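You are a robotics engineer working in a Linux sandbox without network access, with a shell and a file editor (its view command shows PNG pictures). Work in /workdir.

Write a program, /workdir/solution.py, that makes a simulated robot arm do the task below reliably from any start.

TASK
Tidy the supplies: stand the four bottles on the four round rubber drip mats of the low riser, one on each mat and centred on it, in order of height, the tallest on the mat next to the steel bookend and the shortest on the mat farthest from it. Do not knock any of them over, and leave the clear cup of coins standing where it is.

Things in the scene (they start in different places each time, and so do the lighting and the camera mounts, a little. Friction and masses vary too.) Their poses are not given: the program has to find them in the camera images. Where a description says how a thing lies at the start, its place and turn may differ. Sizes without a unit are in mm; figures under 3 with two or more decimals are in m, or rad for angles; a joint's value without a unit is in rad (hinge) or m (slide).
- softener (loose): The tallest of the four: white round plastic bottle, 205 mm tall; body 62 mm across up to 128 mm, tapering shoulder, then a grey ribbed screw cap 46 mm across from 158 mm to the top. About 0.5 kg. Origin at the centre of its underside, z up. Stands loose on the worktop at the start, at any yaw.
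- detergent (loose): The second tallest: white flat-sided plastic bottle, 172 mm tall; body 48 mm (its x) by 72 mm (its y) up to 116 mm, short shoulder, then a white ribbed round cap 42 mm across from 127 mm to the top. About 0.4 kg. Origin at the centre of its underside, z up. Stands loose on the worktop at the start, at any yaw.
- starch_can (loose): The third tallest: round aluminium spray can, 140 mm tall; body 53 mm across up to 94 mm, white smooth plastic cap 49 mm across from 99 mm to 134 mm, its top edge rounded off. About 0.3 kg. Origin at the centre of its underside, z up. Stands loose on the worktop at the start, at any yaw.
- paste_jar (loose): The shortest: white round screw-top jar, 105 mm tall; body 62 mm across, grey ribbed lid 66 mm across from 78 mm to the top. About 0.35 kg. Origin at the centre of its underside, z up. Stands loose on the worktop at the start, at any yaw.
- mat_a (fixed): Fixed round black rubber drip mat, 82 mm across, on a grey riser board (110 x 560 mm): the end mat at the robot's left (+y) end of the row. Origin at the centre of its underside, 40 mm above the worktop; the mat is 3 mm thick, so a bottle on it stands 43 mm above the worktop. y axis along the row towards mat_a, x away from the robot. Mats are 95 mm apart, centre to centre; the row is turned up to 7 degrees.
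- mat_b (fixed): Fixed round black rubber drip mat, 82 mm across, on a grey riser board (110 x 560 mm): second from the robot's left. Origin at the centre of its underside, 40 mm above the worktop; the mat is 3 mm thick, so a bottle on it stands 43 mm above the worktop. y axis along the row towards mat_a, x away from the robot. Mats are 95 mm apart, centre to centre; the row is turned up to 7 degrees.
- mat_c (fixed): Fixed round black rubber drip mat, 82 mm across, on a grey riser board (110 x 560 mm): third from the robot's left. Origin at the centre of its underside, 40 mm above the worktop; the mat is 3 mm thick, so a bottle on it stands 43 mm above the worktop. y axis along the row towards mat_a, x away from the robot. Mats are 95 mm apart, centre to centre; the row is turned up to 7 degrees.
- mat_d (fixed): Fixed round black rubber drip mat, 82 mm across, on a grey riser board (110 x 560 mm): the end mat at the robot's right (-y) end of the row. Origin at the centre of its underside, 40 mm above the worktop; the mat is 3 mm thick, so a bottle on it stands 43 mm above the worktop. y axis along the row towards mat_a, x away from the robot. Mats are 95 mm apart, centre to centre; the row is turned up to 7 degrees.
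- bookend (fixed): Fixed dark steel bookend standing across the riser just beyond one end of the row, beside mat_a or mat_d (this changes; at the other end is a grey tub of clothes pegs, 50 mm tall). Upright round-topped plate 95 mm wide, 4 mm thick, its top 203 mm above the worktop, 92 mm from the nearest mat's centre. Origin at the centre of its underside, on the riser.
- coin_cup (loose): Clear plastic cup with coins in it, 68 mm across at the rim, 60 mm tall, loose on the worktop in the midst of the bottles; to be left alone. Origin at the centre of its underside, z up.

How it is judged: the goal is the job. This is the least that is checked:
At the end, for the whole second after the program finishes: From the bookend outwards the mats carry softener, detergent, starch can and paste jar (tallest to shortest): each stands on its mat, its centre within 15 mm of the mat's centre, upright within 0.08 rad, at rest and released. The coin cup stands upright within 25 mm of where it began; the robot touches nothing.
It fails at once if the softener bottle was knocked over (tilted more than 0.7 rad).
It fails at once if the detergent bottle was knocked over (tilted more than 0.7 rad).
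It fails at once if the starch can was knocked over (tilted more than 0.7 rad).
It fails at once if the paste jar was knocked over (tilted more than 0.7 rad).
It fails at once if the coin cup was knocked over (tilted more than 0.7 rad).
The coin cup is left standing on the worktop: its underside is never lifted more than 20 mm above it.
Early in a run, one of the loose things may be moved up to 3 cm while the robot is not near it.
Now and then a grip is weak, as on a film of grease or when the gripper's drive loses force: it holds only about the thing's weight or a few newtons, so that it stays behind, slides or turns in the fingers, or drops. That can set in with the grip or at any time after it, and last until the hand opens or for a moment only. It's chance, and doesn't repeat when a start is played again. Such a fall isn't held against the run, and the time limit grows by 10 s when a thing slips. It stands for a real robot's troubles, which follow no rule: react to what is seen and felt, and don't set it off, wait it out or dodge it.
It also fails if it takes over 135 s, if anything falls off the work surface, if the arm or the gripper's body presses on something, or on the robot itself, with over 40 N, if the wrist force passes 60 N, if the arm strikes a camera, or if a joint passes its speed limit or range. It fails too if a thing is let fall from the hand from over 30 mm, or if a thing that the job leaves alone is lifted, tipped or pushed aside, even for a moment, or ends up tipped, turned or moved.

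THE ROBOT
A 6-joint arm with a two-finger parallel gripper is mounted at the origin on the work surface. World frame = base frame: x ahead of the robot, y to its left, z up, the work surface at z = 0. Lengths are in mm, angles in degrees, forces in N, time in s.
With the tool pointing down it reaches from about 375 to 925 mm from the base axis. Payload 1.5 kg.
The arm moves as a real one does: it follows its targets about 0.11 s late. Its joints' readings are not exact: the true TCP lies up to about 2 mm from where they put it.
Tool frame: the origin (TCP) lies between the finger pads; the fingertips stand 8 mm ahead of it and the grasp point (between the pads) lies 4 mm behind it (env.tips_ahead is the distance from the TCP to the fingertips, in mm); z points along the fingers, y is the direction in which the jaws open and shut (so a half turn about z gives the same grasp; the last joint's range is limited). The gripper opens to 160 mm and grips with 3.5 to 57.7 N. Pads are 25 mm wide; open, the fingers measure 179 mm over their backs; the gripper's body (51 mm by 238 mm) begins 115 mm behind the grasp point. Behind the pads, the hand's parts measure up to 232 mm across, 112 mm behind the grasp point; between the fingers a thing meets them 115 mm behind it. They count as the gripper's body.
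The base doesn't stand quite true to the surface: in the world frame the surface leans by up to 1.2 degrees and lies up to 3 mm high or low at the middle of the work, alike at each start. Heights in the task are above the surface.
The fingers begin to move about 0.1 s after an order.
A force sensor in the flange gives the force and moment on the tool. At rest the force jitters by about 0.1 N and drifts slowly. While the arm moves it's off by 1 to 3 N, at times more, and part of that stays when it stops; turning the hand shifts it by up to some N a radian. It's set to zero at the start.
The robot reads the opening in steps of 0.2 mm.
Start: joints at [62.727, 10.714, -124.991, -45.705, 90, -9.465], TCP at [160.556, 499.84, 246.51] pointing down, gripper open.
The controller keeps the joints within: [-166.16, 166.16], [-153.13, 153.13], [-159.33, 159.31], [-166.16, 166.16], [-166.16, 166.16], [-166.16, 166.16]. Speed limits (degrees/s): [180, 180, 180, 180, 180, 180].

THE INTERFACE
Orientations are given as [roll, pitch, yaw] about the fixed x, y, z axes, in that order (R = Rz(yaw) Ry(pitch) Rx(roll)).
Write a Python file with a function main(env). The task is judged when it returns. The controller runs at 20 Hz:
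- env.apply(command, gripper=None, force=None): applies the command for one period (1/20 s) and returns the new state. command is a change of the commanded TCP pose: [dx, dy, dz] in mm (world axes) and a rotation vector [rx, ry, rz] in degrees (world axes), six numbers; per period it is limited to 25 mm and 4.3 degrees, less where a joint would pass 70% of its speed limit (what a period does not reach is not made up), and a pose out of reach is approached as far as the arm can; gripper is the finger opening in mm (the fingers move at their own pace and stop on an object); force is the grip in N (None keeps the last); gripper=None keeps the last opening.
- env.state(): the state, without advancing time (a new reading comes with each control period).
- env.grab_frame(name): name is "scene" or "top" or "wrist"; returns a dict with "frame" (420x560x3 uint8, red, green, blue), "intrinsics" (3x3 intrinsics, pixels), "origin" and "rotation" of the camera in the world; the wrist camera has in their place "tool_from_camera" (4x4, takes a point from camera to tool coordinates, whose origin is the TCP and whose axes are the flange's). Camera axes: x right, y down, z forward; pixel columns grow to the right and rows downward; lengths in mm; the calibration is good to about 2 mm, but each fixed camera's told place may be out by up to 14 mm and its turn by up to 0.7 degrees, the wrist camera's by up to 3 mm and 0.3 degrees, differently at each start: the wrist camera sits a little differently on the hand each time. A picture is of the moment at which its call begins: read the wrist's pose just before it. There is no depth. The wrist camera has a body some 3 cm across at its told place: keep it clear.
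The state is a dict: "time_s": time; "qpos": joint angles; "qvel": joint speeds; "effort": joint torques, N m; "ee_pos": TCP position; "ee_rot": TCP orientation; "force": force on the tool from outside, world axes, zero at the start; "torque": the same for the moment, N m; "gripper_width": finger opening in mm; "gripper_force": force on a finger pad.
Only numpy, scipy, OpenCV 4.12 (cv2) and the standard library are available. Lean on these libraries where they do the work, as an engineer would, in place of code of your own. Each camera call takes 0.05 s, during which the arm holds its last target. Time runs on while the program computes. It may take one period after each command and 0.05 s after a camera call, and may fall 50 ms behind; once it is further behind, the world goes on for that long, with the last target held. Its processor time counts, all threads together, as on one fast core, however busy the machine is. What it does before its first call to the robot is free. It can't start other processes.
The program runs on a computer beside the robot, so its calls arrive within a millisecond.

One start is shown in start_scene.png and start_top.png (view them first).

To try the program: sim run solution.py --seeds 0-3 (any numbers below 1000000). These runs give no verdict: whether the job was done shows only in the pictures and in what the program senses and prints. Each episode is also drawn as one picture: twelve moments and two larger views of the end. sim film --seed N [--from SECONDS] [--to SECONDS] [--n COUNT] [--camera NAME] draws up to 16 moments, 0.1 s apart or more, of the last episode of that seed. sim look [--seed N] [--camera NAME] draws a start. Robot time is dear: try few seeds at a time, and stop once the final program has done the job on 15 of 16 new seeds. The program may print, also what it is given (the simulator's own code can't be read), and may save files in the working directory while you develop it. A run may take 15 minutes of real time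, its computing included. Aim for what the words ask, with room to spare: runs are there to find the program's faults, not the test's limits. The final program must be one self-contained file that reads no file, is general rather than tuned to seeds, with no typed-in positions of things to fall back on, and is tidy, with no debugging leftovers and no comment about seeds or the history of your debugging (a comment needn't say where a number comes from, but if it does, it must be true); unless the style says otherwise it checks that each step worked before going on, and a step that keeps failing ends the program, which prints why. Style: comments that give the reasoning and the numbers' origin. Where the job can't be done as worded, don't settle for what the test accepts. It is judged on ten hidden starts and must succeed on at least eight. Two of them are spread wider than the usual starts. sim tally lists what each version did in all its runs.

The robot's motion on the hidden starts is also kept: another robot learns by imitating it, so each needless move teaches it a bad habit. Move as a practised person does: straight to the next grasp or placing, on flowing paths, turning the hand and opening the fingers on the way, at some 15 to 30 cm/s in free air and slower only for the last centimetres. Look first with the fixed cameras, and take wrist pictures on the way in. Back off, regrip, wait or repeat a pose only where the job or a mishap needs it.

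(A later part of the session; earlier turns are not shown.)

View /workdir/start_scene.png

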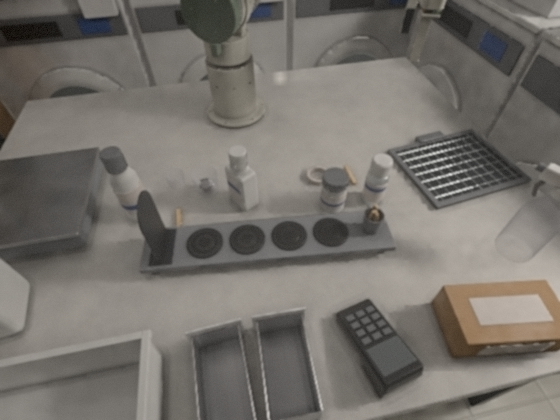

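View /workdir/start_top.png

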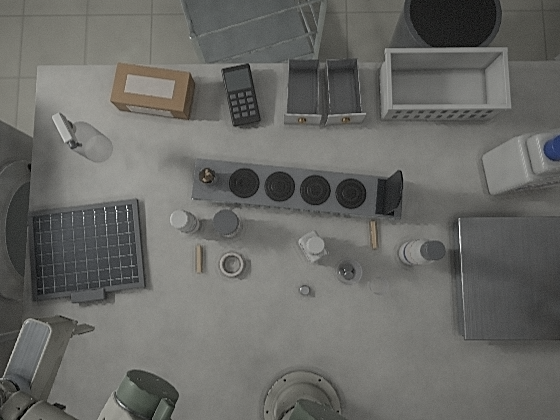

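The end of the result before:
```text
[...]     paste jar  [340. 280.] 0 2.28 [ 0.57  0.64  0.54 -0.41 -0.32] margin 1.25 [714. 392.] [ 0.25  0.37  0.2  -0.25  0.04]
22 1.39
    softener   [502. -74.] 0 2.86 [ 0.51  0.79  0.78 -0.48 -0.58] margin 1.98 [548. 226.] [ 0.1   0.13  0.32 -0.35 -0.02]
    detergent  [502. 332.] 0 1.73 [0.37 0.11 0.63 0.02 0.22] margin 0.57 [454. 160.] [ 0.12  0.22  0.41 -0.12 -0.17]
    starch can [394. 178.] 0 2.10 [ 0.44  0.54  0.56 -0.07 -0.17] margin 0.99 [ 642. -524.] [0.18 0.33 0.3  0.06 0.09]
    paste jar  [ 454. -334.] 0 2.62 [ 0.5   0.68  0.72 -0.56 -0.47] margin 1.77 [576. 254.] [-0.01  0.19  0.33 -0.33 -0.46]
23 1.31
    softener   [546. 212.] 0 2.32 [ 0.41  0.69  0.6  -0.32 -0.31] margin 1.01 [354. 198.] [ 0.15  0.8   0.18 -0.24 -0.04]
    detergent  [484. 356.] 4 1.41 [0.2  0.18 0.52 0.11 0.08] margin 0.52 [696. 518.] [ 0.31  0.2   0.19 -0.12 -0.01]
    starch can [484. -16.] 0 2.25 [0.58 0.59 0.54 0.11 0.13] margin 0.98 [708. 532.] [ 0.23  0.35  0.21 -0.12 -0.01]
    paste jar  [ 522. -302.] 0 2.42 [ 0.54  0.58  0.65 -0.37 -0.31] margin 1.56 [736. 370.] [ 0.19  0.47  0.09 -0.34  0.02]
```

```bash
cd /workdir; cat > p1_vision.py <<'E'
"""Stand four bottles on the riser's mats, tallest next to the bookend.

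The fixed cameras find the mats and the bottles to within about 3 cm. Wrist pictures taken on
the move bring that down to a few mm. The bottles are moved tallest first, so that nothing left
on the worktop is taller than the one being gripped. Each is held by its cap: that is round
whatever the yaw and lies above the centre of mass, so the bottle hangs upright. It is carried
low, round the others, and set down by feel.

Lengths are in mm, forces in N, times in s; angles are in degrees unless said otherwise.
"""
import itertools
from dataclasses import dataclass
from functools import cached_property

import cv2
import numpy as np
from scipy import ndimage, optimize
from scipy.spatial.transform import Rotation

cv2.setNumThreads(1)    # all threads' time counts, so more of them would only add overhead
UP = np.array([0.0, 0.0, 1.0])
FLAT = np.array([1.0, 1.0, 0.0])

# ---------------------------------------------------------------------------------------------
# The things, with the sizes given in the task
# ---------------------------------------------------------------------------------------------
MAT_RADIUS, MAT_HEIGHT, MAT_PITCH = 41, 43, 95
END_OFFSET = 1.5 * MAT_PITCH + 92       # from the middle of the row to the bookend
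BOOKEND_TOP, BOOKEND_WIDTH = 203, 95
RISER_HALF = np.array([55, 280])
CUP_HEIGHT = 60
BOX_HALF, BOX_HEIGHT = (24, 36), 116    # the detergent's flat-sided body


@dataclass(eq=False)
class Bottle:
    name: str
    height: float
    cap: tuple              # radius, lower and upper height of the cap's side
    body: tuple             # the same for a round body; None for the flat-sided one
    girth: float            # radius of the circle round its footprint
    top_radius: float       # of the cap's flat top, measured in wrist pictures
    grey_cap: bool
    tips_at: float          # height of the fingertips on it when it is gripped
    base: np.ndarray = None         # centre of its underside
    seen_at: float = -np.inf        # when the wrist camera last found it
    placed: bool = False


def make_bottles():
    """Tallest first. The fingertips go as far down as they can with the pads on the cap alone:
    8 mm short of a wider shoulder or body, and past the jar's lid, which is its widest part."""
    return [Bottle("softener", 205, (23, 158, 203), (31, 0, 128), 31, 20.7, True, 166),
            Bottle("detergent", 172, (21, 127, 170), None, 43, 18.5, False, 135),
            Bottle("starch can", 140, (24.5, 99, 135), (26.5, 0, 94), 27, 19.5, False, 102),
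            Bottle("paste jar", 105, (33, 78, 103), (31, 0, 70), 33, 31.0, True, 70)]


@dataclass
class Row:
    """The row of mats: the middle of their top faces, and its turn about z in radians."""
    centre: np.ndarray
    turn: float

    @property
    def across(self):
        return np.array([np.cos(self.turn), np.sin(self.turn), 0.0])

    @property
    def along(self):
        return np.array([-np.sin(self.turn), np.cos(self.turn), 0.0])

    @property
    def mats(self):
        """Centres of the four mats, from the robot's right to its left."""
        return self.centre + np.outer((np.arange(4) - 1.5) * MAT_PITCH, self.along)

    def local(self, points):
        """(across, along) coordinates of world points."""
        return (points - self.centre) @ np.stack([self.across, self.along], axis=1)


class Failure(Exception):
    """The job can't go on."""


class Mishap(Exception):
    """A step went wrong, and may be tried again."""


# ---------------------------------------------------------------------------------------------
# Pictures. White bottles on a pale worktop differ little in brightness and the lighting varies,
# so things are found by the direction of edges in the log image, matched to their known shapes.
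# ---------------------------------------------------------------------------------------------
def rotation(rpy):
    return Rotation.from_euler("xyz", rpy, degrees=True)


@dataclass
class Grid:
    """A raster on a level plane: rows run along world x, columns along world y."""
    x0: float
    y0: float
    shape: tuple
    step: float

    @classmethod
    def around(cls, point, reach, step):
        n = int(reach / step)
        return cls(point[0] - n * step, point[1] - n * step, (2 * n + 1, 2 * n + 1), step)

    def point(self, i, j, z=0.0):
        x, y = self.x0 + i * self.step, self.y0 + j * self.step
        return np.stack(np.broadcast_arrays(x, y, z), axis=-1)

    def points(self, z=0.0):
        return self.point(*np.indices(self.shape), z)


# The worktop in front of the robot, at a little under the top camera's 2.6 mm a pixel.
WORKTOP = Grid(220, -520, (290, 520), 2.0)


def edges(light, floor):
    """Gradient scaled to length 1 where it is well above `floor`, which mutes the pixel noise."""
    gx, gy = cv2.Sobel(light, -1, 1, 0, scale=1 / 8), cv2.Sobel(light, -1, 0, 1, scale=1 / 8)
    norm = np.sqrt(gx * gx + gy * gy + floor ** 2)
    return gx / norm, gy / norm


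class View:
    """A picture and its camera's pose. `state` is the arm's, for a wrist picture."""

    def __init__(self, shot, state=None):
        self.rgb, self.K = shot["frame"], np.asarray(shot["intrinsics"])
        if state is None:
            self.R, self.origin = rotation(shot["rotation"]).as_matrix(), np.array(shot["origin"])
        else:
            mount, hand = np.asarray(shot["tool_from_camera"]), rotation(state["ee_rot"]).as_matrix()
            self.R, self.origin = hand @ mount[:3, :3], state["ee_pos"] + hand @ mount[:3, 3]
        grey = cv2.cvtColor(self.rgb, cv2.COLOR_RGB2GRAY).astype(np.float32)
        self.light = cv2.GaussianBlur(cv2.log(grey + 10), (0, 0), 0.8)

    @cached_property
    def directions(self):
        return cv2.merge(edges(self.light, 0.008))

    @cached_property
    def tone(self):
        """Log brightness against the worktop around: near 0 on white caps, -0.4 on grey ones."""
        coarse = cv2.resize(self.light, None, fx=1 / 14, fy=1 / 14, interpolation=cv2.INTER_AREA)
        worktop = ndimage.percentile_filter(coarse, 70, size=7)
        return self.light - cv2.resize(worktop, self.light.shape[::-1])

    def project(self, points):
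        q = (points - self.origin) @ (self.K @ self.R.T).T
        return (q[..., :2] / q[..., 2:]).astype(np.float32)

    @staticmethod
    def sample(image, pixels):
        values = cv2.remap(image, pixels.reshape(-1, pixels.shape[-2], 2), None, cv2.INTER_LINEAR,
                           borderMode=cv2.BORDER_REPLICATE)
        return values.reshape(pixels.shape[:-1] + image.shape[2:])

    def plan(self, image, grid, z):
        """The image as seen square-on in the plane at height z, where a level circle is round."""
        to_ray = np.array([[0, grid.step, grid.x0], [grid.step, 0, grid.y0], [0, 0, z]], float)
        to_ray[:, 2] -= self.origin
        return cv2.warpPerspective(image, self.K @ self.R.T @ to_ray, grid.shape[::-1],
                                   flags=cv2.INTER_LINEAR | cv2.WARP_INVERSE_MAP,
                                   borderMode=cv2.BORDER_REPLICATE)

    def match(self, lines):
        """How well edges follow the 3-D polylines, each (guesses, points, 3): 1 fully, 0 by chance."""
        support = total = 0
        for line in lines:
            pixels = self.project(line)
            t = np.diff(pixels, axis=-2)
            length = np.hypot(t[..., 0], t[..., 1]) + 1e-6
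            g = self.sample(self.directions, pixels[..., 1:, :] - t / 2)
            across = g[..., 0] * t[..., 1] - g[..., 1] * t[..., 0]
            along = g[..., 0] * t[..., 0] + g[..., 1] * t[..., 1]
            support = support + ((across ** 2 - along ** 2) / length).sum(-1)
            total = total + length.sum(-1)
        return support / total


def ring_kernel(radius):
    """A thin ring that sums to 1, and each cell's direction and distance from its centre."""
    n = int(radius) + 3
    rows, cols = np.mgrid[-n:n + 1, -n:n + 1]
    distance = np.hypot(rows, cols)
    ring = np.exp(-(distance - radius) ** 2 / 1.2)
    return ring / ring.sum(), np.arctan2(rows, cols), distance


def mat_map(view, grid, z):
    """For each cell, the share of a mat's rim round it that is dark inside and light outside."""
    gx, gy = edges(view.plan(view.light, grid, z), 0.01)
    ring, angle, _ = ring_kernel(MAT_RADIUS / grid.step)
    return cv2.filter2D(gx, -1, ring * np.cos(angle)) + cv2.filter2D(gy, -1, ring * np.sin(angle))


def disc_map(view, grid, radius, z):
    """For each cell, how like a cap's top it is: a round edge, of either sign, with a plain inside."""
    plan = view.plan(view.light, grid, z)
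    gx, gy = edges(plan, 0.01)
    ring, angle, distance = ring_kernel(radius / grid.step)
    rim = (cv2.filter2D(gx * gx - gy * gy, -1, ring * np.cos(2 * angle))
           + cv2.filter2D(2 * gx * gy, -1, ring * np.sin(2 * angle)))
    # Only sharp detail counts against the inside: shading and smears on the lens are soft.
    fx, fy = edges(plan - cv2.GaussianBlur(plan, (0, 0), 2.5), 0.015)
    inside = distance < radius / grid.step - 3
    return rim - cv2.filter2D(fx * fx + fy * fy, -1, inside / inside.sum())


def peaks(score, allowed, count):
    """Row and column indices of the highest local maxima among the allowed cells."""
    i, j = np.nonzero((score == cv2.dilate(score, np.ones((7, 7)))) & allowed)
    best = np.argsort(-score[i, j])[:count]
    return i[best], j[best]


def circle(centres, radius, n=24):
    a = np.linspace(0, 2 * np.pi, n + 1)
    return centres[..., None, :] + radius * np.stack([np.cos(a), np.sin(a), 0 * a], axis=-1)


def outline(bottle, bases, eye):
    """The lines seen from `eye` of the round parts of a bottle standing at each of `bases`."""
    towards = (eye - bases) * FLAT
    distance = np.linalg.norm(towards, axis=-1, keepdims=True) + 1e-6
    u = (towards / distance)[:, None]
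    v = np.cross(UP, u)
    lines = [circle(bases + bottle.cap[2] * UP, bottle.cap[0] - 1)]
    for radius, low, high in filter(None, (bottle.cap, bottle.body)):
        # Down one side, round the lower edge that faces the eye, and up the other side.
        a = (np.arccos(np.minimum(radius / distance, 1)) * np.linspace(-1, 1, 11))[..., None]
        arc = bases[:, None] + radius * (np.cos(a) * u + np.sin(a) * v)
        side = np.linspace(high, low, int((high - low) / 10), endpoint=False)[:, None] * UP
        lines.append(np.concatenate([arc[:, :1] + side, arc + low * UP, arc[:, -1:] + side[::-1]], 1))
    return lines


def box_outline(bases, yaws, eye):
    """The lines seen from `eye` of the detergent's body: the borders of its two near faces."""
    local = (np.array(BOX_HALF) - 1) * np.array([[1, 1], [-1, 1], [-1, -1], [1, -1]])
    turned = np.exp(1j * np.radians(yaws))[:, None] * (local @ [1, 1j])
    corners = bases[:, None] + np.stack([turned.real, turned.imag, 0 * turned.real], axis=-1)
    rays = (corners - eye) @ [1, 1j, 0]
    bearing = np.angle(rays / rays.mean(axis=1, keepdims=True))
    left, near, right = (corners[np.arange(len(bases)), k] for k in
                         (bearing.argmin(1), np.abs(rays).argmin(1), bearing.argmax(1)))
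    top = BOX_HEIGHT * UP
    knots = [left + top, left, near, right, right + top, near + top, left + top]
    return np.concatenate([np.linspace(a, b, 7, axis=1) for a, b in zip(knots, knots[1:])], axis=1)


def cap_tone(view, bottle, bases):
    ring = circle(bases + bottle.height * UP, bottle.top_radius / 2, 8)
    return view.sample(view.tone, view.project(ring)).mean(-1)


# ---------------------------------------------------------------------------------------------
# The survey with the fixed cameras
# ---------------------------------------------------------------------------------------------
def find_row(view):
    """The row whose four rims match best, over twice the 7 degrees that it may be turned."""
    rims = cv2.GaussianBlur(mat_map(view, WORKTOP, MAT_HEIGHT), (0, 0), 0.7)
    best_score, best = -1, None
    for turn in np.radians(np.arange(-14, 14.1, 0.5)):
        shifts = np.rint(Row(np.zeros(3), turn).mats[:, :2] / WORKTOP.step).astype(int)
        total = sum(np.roll(rims, -shift, axis=(0, 1)) for shift in shifts)
        _, score, _, (j, i) = cv2.minMaxLoc(total)
        if score > best_score:
            best_score, best = score, Row(WORKTOP.point(i, j, MAT_HEIGHT), turn)
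    if best_score / 4 < 0.5:
        raise Failure("the row of mats can't be seen")
    return best


def find_bookend_side(views, row):
    """+1 if the bookend is at the robot's left end, else -1. The wooden pegs at the other end
    are the only orange thing on the riser."""
    def orange(side):
        grid, amount = Grid.around(row.centre + side * END_OFFSET * row.along, 30, 2), 0
        for view in views:
            patch = np.log(view.plan(view.rgb, grid, 95) + 10.0)    # about the pegs' height
            red = patch[..., 0] - patch[..., 2]
            amount += np.percentile(red, 90) - np.percentile(red, 10)
        return amount
    return 1 if orange(-1) > orange(1) else -1


def best_shift(view, bottle, bases, reach, step):
    """Slide each guess by up to `reach` to where its outline matches best."""
    shifts = Grid.around((0, 0), reach, step).points().reshape(-1, 3)
    trials = (bases[:, None] + shifts).reshape(-1, 3)
    match = view.match(outline(bottle, trials, view.origin)).reshape(len(bases), -1)
    return bases + shifts[(match - shift_cost(shifts)).argmax(1)]


def shift_cost(shifts):
    """Small beside a true outline's match of about 0.5: 0.05 for 10 mm."""
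    return (shifts ** 2).sum(-1) / 2000


def candidates(top, scene, bottle, allowed, z=0.0):
    """The likeliest places of a bottle standing at height z, as (score, base), best first."""
    radius = bottle.top_radius + 1      # at this scale the cap's bevel merges with its top
    disc = disc_map(top, WORKTOP, radius, z + bottle.height)
    # The two cameras still disagree by up to about 1 cm away from the mats.
    seconded = cv2.dilate(disc_map(scene, WORKTOP, radius, z + bottle.height), np.ones((11, 11)))
    i, j = peaks(disc + 0.7 * seconded, allowed, 30)
    in_top = best_shift(top, bottle, WORKTOP.point(i, j, z), 2, 2)
    in_scene = best_shift(scene, bottle, best_shift(scene, bottle, in_top, 12, 3), 1.5, 1.5)

    # The scene camera's side view tells the shapes apart best, so it counts double.
    yaws = np.arange(0, 180, 7.5) if bottle.body is None else np.zeros(1)
    match = 0
    for view, bases, weight in ((top, in_top, 1), (scene, in_scene, 2)):
        trials = np.repeat(bases, len(yaws), axis=0)
        lines = outline(bottle, trials, view.origin)
        if bottle.body is None:
            lines.append(box_outline(trials, np.tile(yaws, len(bases)), view.origin))
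        match = match + weight * view.match(lines).reshape(len(bases), -1)

    # Grey tops measure -0.2 or darker in the top camera, white ones -0.1 or lighter.
    above, aside = cap_tone(top, bottle, in_top), cap_tone(scene, bottle, in_scene)
    if bottle.grey_cap:
        wrong_tone = np.clip(above + 0.15, 0, 0.3)
    else:
        wrong_tone = np.clip(-0.15 - above, 0, 0.3) + np.clip(-0.2 - aside, 0, 0.2)
    score = disc[i, j] + match.max(1) - 2 * shift_cost(in_scene - in_top) - 2 * wrong_tone
    return [(score[k], in_top[k]) for k in np.argsort(-score)[:6]]


def assign(options):
    """One candidate for each bottle: the best total with no two in the same place."""
    apart = (choice for choice in itertools.product(*options)
             if all(np.linalg.norm(a[1] - b[1]) > 55 for a, b in itertools.combinations(choice, 2)))
    best = max(apart, key=lambda choice: sum(score for score, _ in choice), default=None)
    if best is None:
        raise Failure("the bottles can't be told apart")
    return best


def bottle_area(row):
    """The cells where a bottle can stand on the worktop: off the riser and the robot's base,
    and not behind the riser."""
    points = WORKTOP.points()
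    local = row.local(points)
    on_riser = (np.abs(local) < RISER_HALF + 10).all(-1)
    return ~on_riser & (local[..., 0] < 60) & (np.linalg.norm(points, axis=-1) > 300)
E
cat > p2_motion.py <<'E'


# ---------------------------------------------------------------------------------------------
# What is known of the scene, kept up to date from the wrist camera
# ---------------------------------------------------------------------------------------------
class World:
    def __init__(self, env):
        top, scene = View(env.grab_frame("top")), View(env.grab_frame("scene"))
        # Each camera's told pose is off in its own way. Both see the mats, so each is moved
        # half way towards agreeing with the other there.
        rows = [find_row(top), find_row(scene)]
        self.row = Row((rows[0].centre + rows[1].centre) / 2, (rows[0].turn + rows[1].turn) / 2)
        self.surveyed = self.row
        self.camera_shift = {"top": self.row.centre - rows[0].centre,
                             "scene": self.row.centre - rows[1].centre}
        top.origin += self.camera_shift["top"]
        scene.origin += self.camera_shift["scene"]
        self.side = find_bookend_side((top, scene), self.row)
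        self.bottles = make_bottles()
        area = bottle_area(self.row)
        found = assign([candidates(top, scene, bottle, area) for bottle in self.bottles])
        for bottle, (score, base) in zip(self.bottles, found):
            bottle.base = base
            print(bottle.name, base, round(score, 2))  #DBG
        self.mat_rays = []      # (which mat, camera position, where its ray met the mats' plane)

    def mat_of(self, bottle):
        return self.row.mats[::-self.side][self.bottles.index(bottle)]

    def track_mats(self, view, in_sight):
        """Add the mats that this wrist picture shows, and refit the row to all seen so far."""
        reach = 10 if self.mat_rays else 32
        count = len(self.mat_rays)
        for k, mat in enumerate(self.row.mats):
            if in_sight(mat, MAT_RADIUS):
                grid = Grid.around(mat, reach + MAT_RADIUS + 6, 1.5)
                rims = mat_map(view, grid, mat[2])
                i, j = peaks(rims, np.linalg.norm(grid.points(mat[2]) - mat, axis=-1) < reach, 1)
                if len(i) and rims[i[0], j[0]] > 0.7:
                    self.mat_rays.append((k, view.origin, grid.point(i[0], j[0], mat[2])))
        if len(self.mat_rays) == count:
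            return
        which, eyes, hits = map(np.array, zip(*self.mat_rays))

        def misfit(p):
            # In units of the expected error: 1.5 mm for a sighting, 4 mm for the mats' height,
            # 0.5 degrees for the surveyed turn.
            met = eyes + (hits - eyes) * ((p[2] - eyes[:, 2]) / (hits - eyes)[:, 2])[:, None]
            off = (met - Row(p[:3], p[3]).mats[which])[:, :2].ravel() / 1.5
            return np.r_[off, (p[2] - MAT_HEIGHT) / 4, (p[3] - self.surveyed.turn) / np.radians(0.5)]

        fit = optimize.least_squares(misfit, np.r_[self.row.centre, self.row.turn], loss="soft_l1",
                                     x_scale=[1, 1, 1, 0.01], max_nfev=8).x
        for bottle in self.bottles:     # the fixed cameras were as far out for the bottles
            if bottle.seen_at < 0:
                bottle.base = bottle.base + (fit[:3] - self.row.centre) * FLAT
        self.row = Row(fit[:3], fit[3])

    def track_bottle(self, view, in_sight, bottle, now):
        """Look for a standing bottle's top near where it is thought to be."""
        top = bottle.base + bottle.height * UP
        if not in_sight(top, bottle.cap[0]):
            return
        # It may have been nudged by 30 mm, and the survey may be out by nearly as much.
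        reach = 55 if bottle.seen_at < 0 else 38
        grid = Grid.around(top, reach + bottle.top_radius + 5, 1.0)
        disc = disc_map(view, grid, bottle.top_radius, top[2])
        i, j = peaks(disc, np.linalg.norm(grid.points(top[2]) - top, axis=-1) < reach, 3)
        for base, score in zip(grid.point(i, j, bottle.base[2]), disc[i, j]):
            tone = cap_tone(view, bottle, base[None])[0]
            dbg(now, bottle.name, base, base - bottle.base, score, tone, view.match(outline(bottle, base[None], view.origin)), in_sight(base + bottle.height * UP, bottle.cap[0]))  #DBG
            if score > 0.3 and in_sight(base + bottle.height * UP, bottle.cap[0]):
                bottle.base, bottle.seen_at = base, now
                return

    def obstacles(self, but=None):
        """Upright cylinders to keep clear of, one to a line: x, y, radius, top, berth wanted."""
        end = self.side * END_OFFSET * self.row.along
        plate = np.linspace(-1, 1, 6) * (BOOKEND_WIDTH / 2 - 6)
        things = [(*(self.row.centre + end + s * self.row.across)[:2], 9, BOOKEND_TOP, 30)
                  for s in plate]
        things.append((*(self.row.centre - end)[:2], 35, 115, 25))    # the tub, pegs sticking out
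        for b in self.bottles:
            if b is not but:    # one on the worktop may be nudged by 30 mm at any early moment
                things.append((*b.base[:2], b.girth, b.base[2] + b.height, 25 if b.placed else 45))
        return np.array(things)


# ---------------------------------------------------------------------------------------------
# Paths
# ---------------------------------------------------------------------------------------------
PERIOD = 0.05
START_TCP, START_YAW = np.array([160.556, 499.84, 246.51]), 62.727 + 9.465      # joint 1 - joint 6
TIPS_AHEAD = 8
INNER_REACH = 390       # the arm folds in to about 375 mm from its axis
FREE_SPEED, CARRY_SPEED, TOUCH_SPEED = 280, 220, 30     # mm/s
ACCELERATION = 800      # mm/s^2: a hanging bottle feels under a tenth of its weight sideways
TURN_SPEED = 55         # degrees/s: a step and a half stays under the 4.3 degrees a period allowed
CARRY_HEIGHT = CUP_HEIGHT + 22      # of a carried bottle's underside: over the cup and the clutter


def hand_parts(opening, load=None):
    """The hand from above, as bars along the jaws' direction. One to a line: offset towards the
    camera, half length, radius, height of its underside over the TCP."""
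    parts = [(0, opening / 2 + 2, 15, -TIPS_AHEAD),     # fingers: 25 mm wide, 9.5 mm thick
             (0, 108, 28, 116),                         # body: 51 by 238 mm
             (78, 0, 25, 170)]                          # wrist camera
    if load is not None:
        parts.append((0, 0, load.girth, -TIPS_AHEAD - load.tips_at))
    return np.array(parts)


def crowding(points, yaws, parts, things):
    """By how much the hand cuts into each thing's berth at worst, summed over the things.
    Heights are known about twice as well as places, so clearance above a thing counts double."""
    rel = (things[:, :2] @ [1, 1j] - (points[:, :2] @ [1, 1j])[:, None])
    rel = (rel * np.exp(-1j * np.radians(yaws))[:, None])[..., None]
    offset, half, radius, underside = parts.T
    beside = (np.hypot(rel.real - offset, np.maximum(np.abs(rel.imag) - half, 0))
              - radius - things[:, 2, None])
    above = points[:, 2, None, None] + underside - things[:, 3, None]
    gap = np.maximum(beside, 2 * above).min(axis=(0, 2))
    # The last 12 mm are what the errors of sight and tracking may use up: they cost tenfold.
    return (np.maximum(things[:, 4] - gap, 0) + 10 * np.maximum(12 - gap, 0)).sum()


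def choose_yaw(point, yaw, parts, things):
    """The least turn from `yaw` that leaves the hand room at `point`."""
    yaws = yaw + np.arange(-90, 91, 5.0)
    # Joint 6 is within about 13 degrees of the bearing less the yaw, and ends at 166 degrees.
    bearing = np.degrees(np.arctan2(point[1], point[0]))
    yaws = yaws[(np.abs(yaws - bearing) < 140) & (np.abs(yaws) < 110)]
    return min(yaws, key=lambda y: 4 * crowding(point[None], np.array([y]), parts, things) + abs(y - yaw))


def bezier(controls, n):
    t = np.linspace(0, 1, n)[:, None, None]
    points = np.array(controls)[None]
    while points.shape[1] > 1:
        points = (1 - t) * points[:, :-1] + t * points[:, 1:]
    return points[:, 0]


def arch(start, goal, heights, drop, bows):
    """Up from `start`, across and down to `goal` in one curve. `heights` are those of the crossing's
    two ends, `drop` is the stretch over the goal that must be plumb, and `bows` bend it sideways.
    Returns the points and how far through the crossing each is, from 0 to 1."""
    a, b = np.r_[start[:2], heights[0]], np.r_[goal[:2], heights[1]]
    side = np.cross(UP, b - a)
    side /= np.linalg.norm(side) + 1e-9
    across = bezier([a, a + (b - a) / 3 + bows[0] * side, b + (a - b) / 3 + bows[1] * side, b], 41)
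    run = np.r_[0, np.cumsum(np.linalg.norm(np.diff(across, axis=0), axis=1))] + 1e-9 * np.arange(41)
    corner = min(60, 0.45 * run[-1])
    stops = np.linspace(corner, run[-1] - corner, 24)
    middle = np.stack([np.interp(stops, run, across[:, k]) for k in range(3)], axis=1)
    leave = a - np.clip(a[2] - start[2], 0, 40) * UP
    enter = b - np.clip(b[2] - goal[2] - drop, 0, 60) * UP
    points = np.vstack([np.linspace(start, leave, 4), bezier([leave, a, middle[0]], 10), middle,
                        bezier([middle[-1], b, enter], 10), np.linspace(enter, goal, 6)])
    done = np.r_[0, np.cumsum(np.linalg.norm(np.diff(points[:, :2], axis=0), axis=1))]
    return points, done / max(done[-1], 1e-9)


def plan_path(start, goal, yaws, heights, drop, parts, things):
    """The cheapest arch, as rows of x, y, z, yaw. Going round is preferred to going over, since
    a bottle that slips from low down is likely to stay standing."""
    bends = [(0, 0)] + [(k * i, k * j) for k in (50, 110, 190) for i, j in
                        ((1, 1), (-1, -1), (1, 0), (-1, 0), (0, 1), (0, -1))]
    inner = min(INNER_REACH, np.hypot(*start[:2]), np.hypot(*goal[:2]))
    best_cost, best = np.inf, None
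    for extra, bows in itertools.product((0, 25, 50, 85, 120, 160), bends):
        if np.linalg.norm((goal - start)[:2]) + 3 * extra > best_cost:
            break
        points, done = arch(start, goal, np.add(heights, extra), drop, bows)
        yaw = yaws[0] + (yaws[1] - yaws[0]) * done ** 2 * (3 - 2 * done)
        cost = (np.linalg.norm(np.diff(points, axis=0), axis=1).sum() + 3 * extra
                + 50 * max(inner - np.hypot(points[:, 0], points[:, 1]).min(), 0))
        if cost < best_cost:
            cost += 8 * crowding(points, yaw, parts, things)
        if cost < best_cost:
            best_cost, best = cost, np.column_stack([points, yaw])
    return best


def schedule(path, top_speed, creep=0):
    """Time a path within the limits of speed, turning and acceleration; its last `creep` mm are
    taken at TOUCH_SPEED. Returns the times and the poses."""
    steps = np.diff(path, axis=0) * [1, 1, 1, top_speed / TURN_SPEED]
    run = np.r_[0, np.cumsum(np.linalg.norm(steps, axis=1) + 1e-9)]
    s, ds = np.linspace(0, run[-1], int(run[-1] / 2) + 3, retstep=True)
    poses = np.stack([np.interp(s, run, column) for column in path.T], axis=1)
    bend = ndimage.gaussian_filter1d(np.gradient(np.gradient(poses[:, :3], ds, axis=0), ds, axis=0),
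                                     4, axis=0)
    limit = np.minimum(top_speed ** 2, ACCELERATION / (np.linalg.norm(bend, axis=1) + 1e-9))
    limit[s > s[-1] - creep] = TOUCH_SPEED ** 2
    limit[[0, -1]] = 0
    ramp = 2 * ACCELERATION * s     # the squared speed may change by this much along the way
    limit = np.minimum.accumulate(limit - ramp) + ramp
    limit = np.minimum.accumulate((limit + ramp)[::-1])[::-1] - ramp
    speed = np.sqrt(np.maximum(limit, 0))
    return np.r_[0, np.cumsum(2 * ds / (speed[1:] + speed[:-1] + 1e-6))], poses
E
cat > p3_job.py <<'E'


# ---------------------------------------------------------------------------------------------
# The arm
# ---------------------------------------------------------------------------------------------
GRIP_FORCE = 25
SPARE_OPENING = 44


class Arm:
    def __init__(self, env):
        self.env, self.state = env, env.state()
        self.target = np.r_[START_TCP, START_YAW]
        self.opening = 160
        self.lens = env.grab_frame("wrist")
        self.looked_at = -np.inf

    @property
    def time(self):
        return self.state["time_s"]

    @property
    def position(self):
        return np.array(self.state["ee_pos"])

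    def command(self, pose):
        step = pose - self.target
        step = step / max(1, np.linalg.norm(step[:3]) / 24, abs(step[3]) / 4.2)
        self.state = self.env.apply(np.r_[step[:3], 0, 0, step[3]], self.opening, GRIP_FORCE)
        self.target = self.target + step

    def hold(self, seconds=PERIOD):
        for _ in range(round(seconds / PERIOD)):
            self.command(self.target)

    def look(self):
        self.state = self.env.state()
        self.looked_at = self.time
        return View(self.env.grab_frame("wrist"), self.state)

    def in_sight(self, centre, radius):
        mount, K = np.asarray(self.lens["tool_from_camera"]), np.asarray(self.lens["intrinsics"])
        rim = rotation(self.state["ee_rot"]).inv().apply(circle(centre, radius, 12) - self.position)
        rays = rim - mount[:3, 3]
        pixels = rays @ mount[:3, :3] @ K.T
        pixels = pixels[:, :2] / pixels[:, 2:]
        if not ((pixels > 4) & (pixels < (556, 376))).all():
            return False
        along = mount[:3, 3] + rays[:, None] * np.linspace(0.3, 1, 50)[:, None]
        out = np.abs(along[..., 1]) - self.state["gripper_width"] / 2
        hidden = (np.abs(along[..., 0]) < 14) & (out > 0) & (out < 14) & (along[..., 2] < TIPS_AHEAD + 2)
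        return hidden.any(axis=1).sum() <= 1

    def follow(self, path, speed, creep=0, shift=None, wants_picture=None, on_picture=None):
        times, poses = schedule(path, speed, creep)
        t, offset, rate = 0.0, np.zeros(3), np.zeros(3)
        while True:
            wanted = shift() if shift else offset
            if t >= times[-1] and np.linalg.norm(wanted - offset) < 0.5:
                return
            rate += np.clip((wanted - offset) * 64 - rate * 16, -ACCELERATION, ACCELERATION) * PERIOD
            offset = offset + rate * PERIOD
            picture = wants_picture is not None and wants_picture()
            t += PERIOD * (1.5 if picture else 1)
            self.command(np.array([np.interp(t, times, column) for column in poses.T]) + np.r_[offset, 0])
            if picture:
                on_picture(self.look())
                t += PERIOD / 2
            yield


class Job:
    def __init__(self, env):
        self.arm, self.world = Arm(env), World(env)

    def observe(self, view, held=None):
        self.world.track_mats(view, self.arm.in_sight)
        for bottle in self.world.bottles:
            if bottle is not held:
                self.world.track_bottle(view, self.arm.in_sight, bottle, self.arm.time)

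    def pick(self, bottle, clear):
        arm, world = self.arm, self.world
        opening = 2 * bottle.cap[0] + SPARE_OPENING
        planned = bottle.base
        goal = planned + (bottle.tips_at + TIPS_AHEAD) * UP
        parts, things = hand_parts(opening), world.obstacles(but=bottle)
        yaw = choose_yaw(goal, arm.target[3], parts, things)
        top = planned[2] + bottle.height + TIPS_AHEAD
        path = plan_path(arm.target[:3], goal, (arm.target[3], yaw), (max(clear, arm.target[2]), top + 50),
                         top + 8 - goal[2], parts, things)
        def wants():
            since = arm.time - arm.looked_at
            return arm.position[2] > top and (since > 0.7 or since > 0.3 and arm.in_sight(bottle.base + bottle.height * UP, bottle.cap[0]))
        for _ in arm.follow(path, FREE_SPEED, 0, lambda: bottle.base - planned, wants, self.observe):
            if arm.position[2] > clear - 25 or np.linalg.norm((arm.position - path[0, :3])[:2]) > 40:
                arm.opening = opening
        dbg(arm.time, 'close', bottle.name, bottle.base, arm.time - bottle.seen_at, yaw)
        arm.opening = 0
        for _ in range(30):
            arm.hold()
            if arm.state["gripper_force"] > 0.8 * GRIP_FORCE:
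                break
        dbg(arm.time, 'closed', arm.state['gripper_width'], arm.state['gripper_force'], arm.position - arm.target[:3])

    def place(self, bottle):
        arm, world = self.arm, self.world
        hang = arm.target[2] - bottle.base[2]
        planned = world.mat_of(bottle)
        rest = planned + hang * UP
        things = world.obstacles(but=bottle)
        parts = hand_parts(2 * bottle.cap[0] + SPARE_OPENING, bottle)
        yaw = choose_yaw(rest, arm.target[3], parts, things)
        path = plan_path(arm.target[:3], rest, (arm.target[3], yaw), (hang + CARRY_HEIGHT,) * 2, 14, parts, things)
        path = np.vstack([path, path[-1] - [0, 0, 15, 0]])
        def wants():
            return arm.time - arm.looked_at > 0.4 and arm.position[2] > rest[2] + 20
        base = None
        hist = []
        for _ in arm.follow(path, CARRY_SPEED, 15 + 9, lambda: world.mat_of(bottle) - planned, wants, lambda v: self.observe(v, bottle)):
            fz = arm.state["force"][2]
            near = np.linalg.norm((arm.position - rest)[:2]) < 40 and arm.position[2] < rest[2] + 20
            if near and fz - np.median(hist[-8:]) > 3.5:
                break
            hist.append(fz)
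        dbg(arm.time, 'touch', bottle.name, arm.position - world.mat_of(bottle) - hang * UP, world.mat_of(bottle), arm.state['force'], arm.state['gripper_width'])
        arm.opening = 2 * bottle.cap[0] + 30
        arm.command(np.r_[arm.target[:2], arm.position[2], arm.target[3]])
        for _ in range(20):
            arm.hold()
            if arm.state["gripper_width"] > 2 * bottle.cap[0] + 8:
                break
        bottle.base, bottle.placed = world.mat_of(bottle), True
        return bottle.base[2] + bottle.height + TIPS_AHEAD + 30

    def run(self):
        clear = 0
        for bottle in self.world.bottles:
            self.pick(bottle, clear)
            clear = self.place(bottle)
        path = np.array([self.arm.target, np.r_[self.arm.target[:2], clear + 20, self.arm.target[3]]])
        for _ in self.arm.follow(path, FREE_SPEED):
            pass
        self.observe(self.arm.look())
        for b in self.world.bottles:
            dbg('END', b.name, b.base - self.world.mat_of(b))


def main(env):
    Job(env).run()
E
cat > wrap.py <<'E'

import pickle as _pk, traceback as _tb
np.set_printoptions(precision=2, suppress=True, linewidth=200)
_LOG = []
def dbg(*a):
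    _LOG.append(' '.join('%.2f' % x if isinstance(x, (float, np.floating)) else str(x) for x in a))
class _Env:
    def __init__(s, e): s.e = e; s.steps = []; s.shots = []; s.tips_ahead = e.tips_ahead
    def state(s): return s.e.state()
    def apply(s, c, g=None, f=None):
        r = s.e.apply(c, g, f); s.steps.append((np.array(c), g, r)); return r
    def grab_frame(s, n):
        st = s.e.state(); r = s.e.grab_frame(n); s.shots.append((n, st, r)); return r
_main = main
def main(env):
    e = _Env(env)
    try: _main(e)
    except Exception: print(_tb.format_exc())
    for n in ('top', 'scene'): e.grab_frame(n)
    k = '%d' % int([r for n, _, r in e.shots if n == 'top'][0]['origin'][0] * 1000)
    print('KEY', k)
    _pk.dump(dict(steps=e.steps, shots=e.shots, log=_LOG), open('data/r_%s.pkl' % k, 'wb'))
E
cat > go.sh <<'E'
#!/bin/bash
# build the logging variant and run it
cd /workdir; cat p1_vision.py p2_motion.py p3_job.py wrap.py $EXTRA > dev.py
sim run dev.py --seeds $1 > run.log; cat run.log | grep -v -e KEY -e printed: -e drawn
python3 - <<'P'
import re,os,pickle
for s,k in re.findall(r'seed (\d+): .*?KEY (\d+)',open('run.log').read(),re.S):
    os.rename(f'data/r_{k}.pkl',f'data/run{s}.pkl'); open(f'data/run{s}.txt','w').write('\n'.join(pickle.load(open(f'data/run{s}.pkl','rb'))['log'])+'\n')
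P
E
chmod +x go.sh; ./go.sh 0-1; cat data/run0.txt; ls pics
```

```text
seed 0: stopped at 18.13 s: the force at the wrist passed 60 N (18.13 s, 1.03 s of it while the program computed)
  peaks (forces smoothed over 0.04 s; joint_speed as a share of its limit): {'wrist_N': 61.86, 'joint_speed': 0.41}
    softener [ 314. -330.    0.] 1.73
    detergent [ 410. -116.    0.] 1.92
    starch can [490. 212.   0.] 2.05
    paste jar [522.  94.   0.] 2.35
seed 1: ran (26.59 s, 0.94 s of it while the program computed)
  peaks (forces smoothed over 0.04 s; joint_speed as a share of its limit): {'wrist_N': 18.63, 'joint_speed': 0.36}
    softener [498. -18.   0.] 2.11
    detergent [440. 322.   0.] 1.33
    starch can [490. 156.   0.] 2.0
    paste jar [ 554. -280.    0.] 2.49
2 run
1.94 detergent [437. 317.   0.] [-3. -5.  0.] 0.69 0.23 [0.61] True
2.69 starch can [488. 147.   0.] [-2. -9.  0.] 0.67 0.13 [0.67] True
3.44 starch can [487. 147.   0.] [-1.  0.  0.] 0.64 0.06 [0.66] True
3.84 softener [501.47 -27.44   0.  ] [ 2. -2.  0.] 0.54 -0.27 [0.54] True
4.39 close softener [501.47 -27.44   0.  ] 0.55 72.19
4.79 closed 40.39 23.67 [-0.04 -0.02  0.06]
5.89 starch can [487. 147.   0.] [0. 0. 0.] 0.61 0.01 [0.57] True
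6.44 touch softener [ 0.33 -0.08  1.66] [632.45 -29.22  43.66] [-2.35  0.96 -0.48] 40.19
6.74 softener [624.45 -48.22  43.66] [ -8. -19.   0.] 0.37 -0.18 [0.61] True
7.49 starch can [487. 147.   0.] [0. 0. 0.] 0.57 0.03 [0.61] True
7.99 detergent [441. 314.   0.] [ 4. -3.  0.] 0.50 0.01 [0.28] True
7.99 starch can [487. 148.   0.] [0. 1. 0.] 0.62 0.01 [0.47] True
8.34 detergent [439. 314.   0.] [-2.  0.  0.] 0.54 -0.00 [0.28] True
8.34 starch can [488. 148.   0.] [1. 0. 0.] 0.57 0.05 [0.49] True
8.69 detergent [438. 315.   0.] [-1.  1.  0.] 0.51 -0.02 [0.28] True
9.09 close detergent [438. 315.   0.] 0.40 72.19
9.49 closed 39.60 24.80 [0.26 0.89 1.15]
10.54 starch can [488. 148.   0.] [0. 0. 0.] 0.57 0.04 [0.31] True
11.44 starch can [487. 146.   0.] [-1. -2.  0.] 0.63 0.02 [0.6] True
11.94 touch detergent [-1.65 -0.8   7.19] [621.89  65.79  42.04] [-5.74 -3.78 11.1 ] 39.60
12.19 detergent [619.89  63.79  42.04] [-2. -2.  0.] 0.53 0.05 [0.48] True
12.19 starch can [487. 146.   0.] [0. 0. 0.] 0.60 0.00 [0.47] True
12.59 detergent [619.89  64.79  42.04] [0. 1. 0.] 0.46 0.10 [0.35] True
12.59 starch can [487. 147.   0.] [0. 1. 0.] 0.60 0.01 [0.58] True
12.94 starch can [487. 147.   0.] [0. 0. 0.] 0.65 0.01 [0.61] True
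13.34 starch can [487. 148.   0.] [0. 1. 0.] 0.59 0.08 [0.44] True
13.69 close starch can [487. 148.   0.] 0.35 72.19
14.09 closed 48.51 24.86 [0.87 0.18 1.28]
15.69 touch starch can [0.22 0.61 4.17] [611.19 160.18  42.04] [-1.58  0.13  1.84] 48.51
15.99 starch can [609.19 159.18  42.04] [-2. -1.  0.] 0.55 0.01 [0.46] True
16.74 starch can [610.19 160.18  42.04] [1. 1. 0.] 0.63 0.11 [0.66] True
18.64 paste jar [ 557.54 -296.01    0.  ] [ 2. -9.  0.] 0.54 -0.30 [0.5] True
19.34 close paste jar [ 557.54 -296.01    0.  ] 0.70 72.19
19.74 closed 63.56 24.98 [ 0.34 -0.13  0.37]
22.74 detergent [623.89  62.79  42.04] [ 4. -2.  0.] 0.63 0.14 [0.5] True
22.74 starch can [611.19 160.18  42.04] [1. 0. 0.] 0.62 -0.01 [0.41] True
24.24 touch paste jar [ 0.54  0.44 -2.4 ] [600.48 254.58  42.04] [-7.41 -1.5  13.11] 63.56
25.14 paste jar [599.48 256.58  42.04] [-1.  2.  0.] 0.50 -0.02 [0.59] True
END softener [ -8.15 -19.62   1.63]
END detergent [ 2. -3.  0.]
END starch can [0. 0. 0.]
END paste jar [-1.  2.  0.]
f0.png
f1.png
f2.png
f3.png
f4.png
f5.png
film_29_1.png
film_31_0.png
film_31_1.png
look_1.png
look_2.png
scs0.png
scs1.png
tops0.png
tops1.png
w.png
z.png
```

View /workdir/pics/film_31_1.png

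View /workdir/pics/film_31_0.png

```bash
cd /workdir; ls data | grep -v '^s'; cat > tr.py <<'E'
import pickle,sys,numpy as np
np.set_printoptions(precision=1,suppress=True,linewidth=200,floatmode='fixed')
d=pickle.load(open(f'data/run{sys.argv[1]}.pkl','rb')); P=np.array([160.556,499.84,246.51])
for c,g,s in d['steps']:
    P=P+c[:3]
    if float(sys.argv[2])<=s['time_s']<=float(sys.argv[3]): print('%.2f'%s['time_s'],s['ee_pos'],P-s['ee_pos'],'F',s['force'],'T',s['torque']*1000,'g',g,'%.1f %.1f'%(s['gripper_width'],s['gripper_force']))
E
python3 tr.py 1 4.3 7; python3 tr.py 1 9.3 12.3
```

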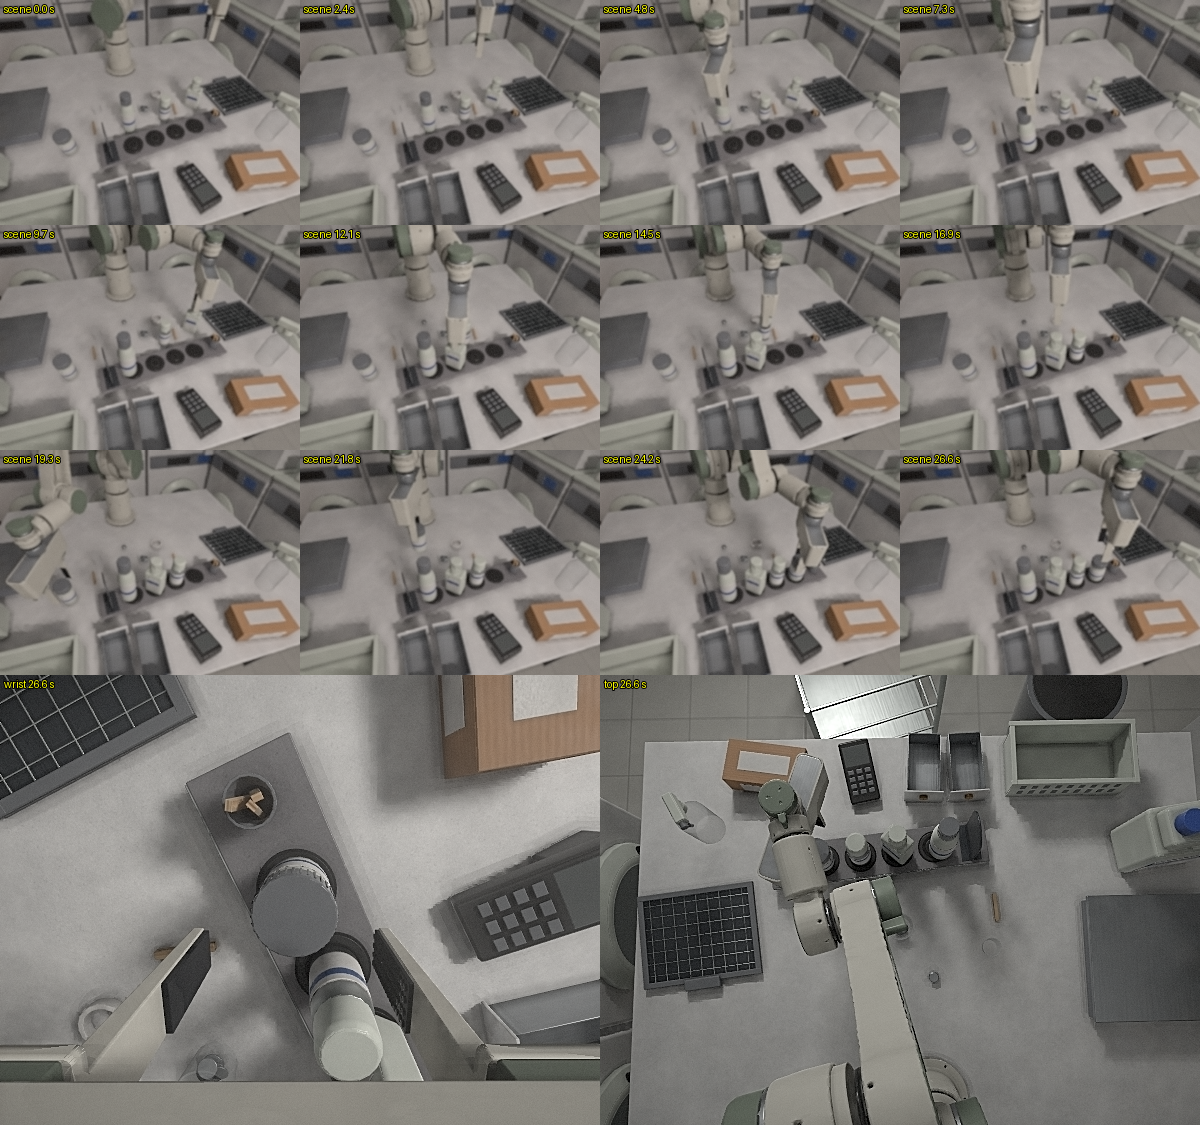

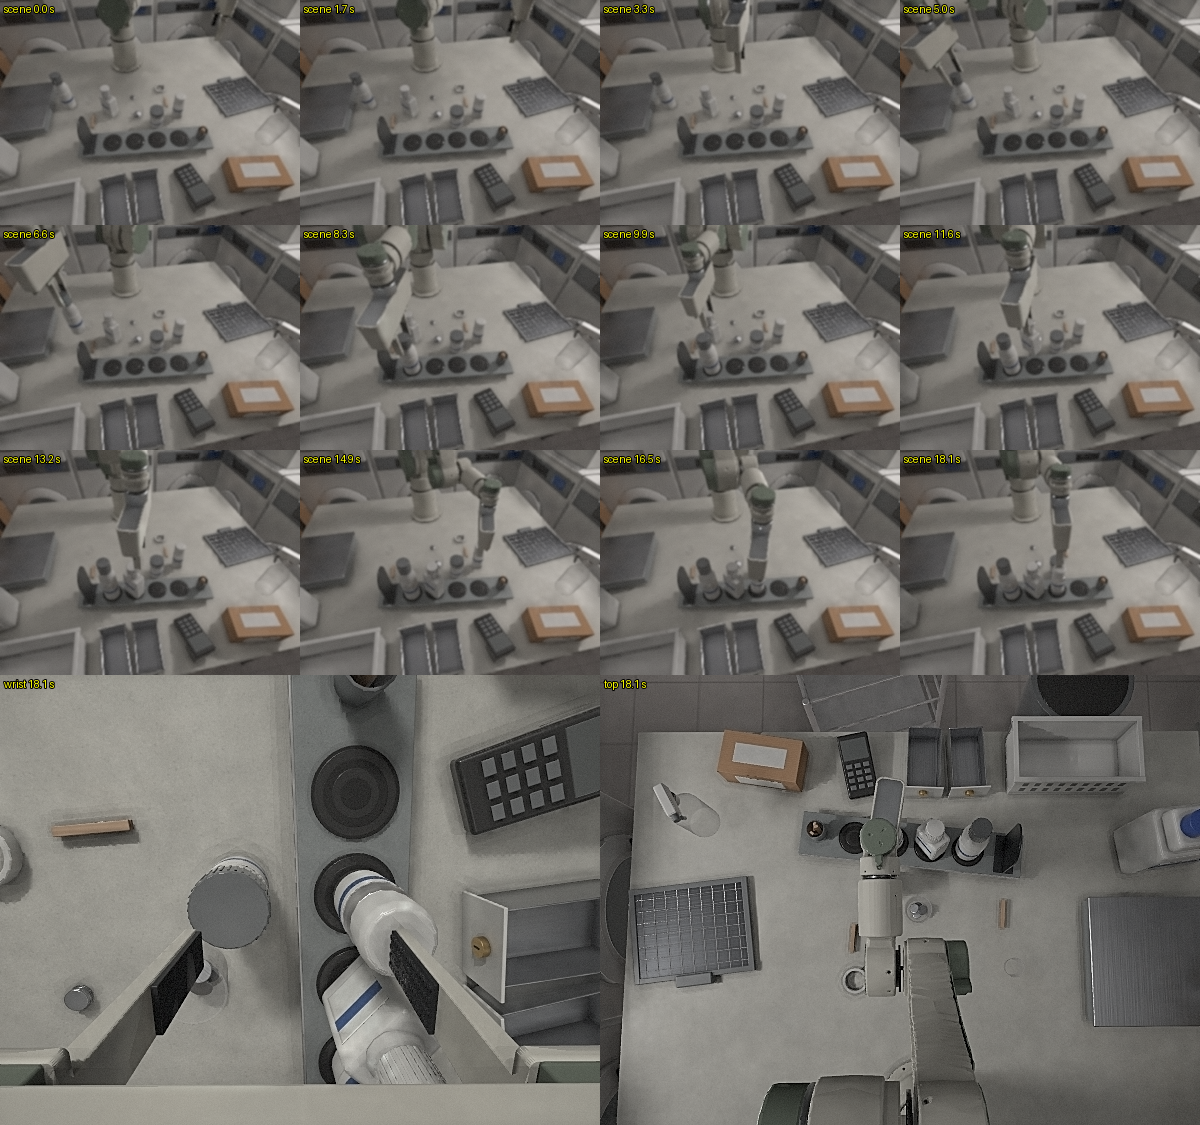

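```text
probe.pkl
run0.pkl
run0.txt
Traceback (most recent call last):
  File "/workdir/tr.py", line 3, in <module>
    d=pickle.load(open(f'data/run{sys.argv[1]}.pkl','rb')); P=np.array([160.556,499.84,246.51])
                  ~~~~^^^^^^^^^^^^^^^^^^^^^^^^^^^^^^^^^^^
FileNotFoundError: [Errno 2] No such file or directory: 'data/run1.pkl'
Traceback (most recent call last):
  File "/workdir/tr.py", line 3, in <module>
    d=pickle.load(open(f'data/run{sys.argv[1]}.pkl','rb')); P=np.array([160.556,499.84,246.51])
                  ~~~~^^^^^^^^^^^^^^^^^^^^^^^^^^^^^^^^^^^
FileNotFoundError: [Errno 2] No such file or directory: 'data/run1.pkl'
```

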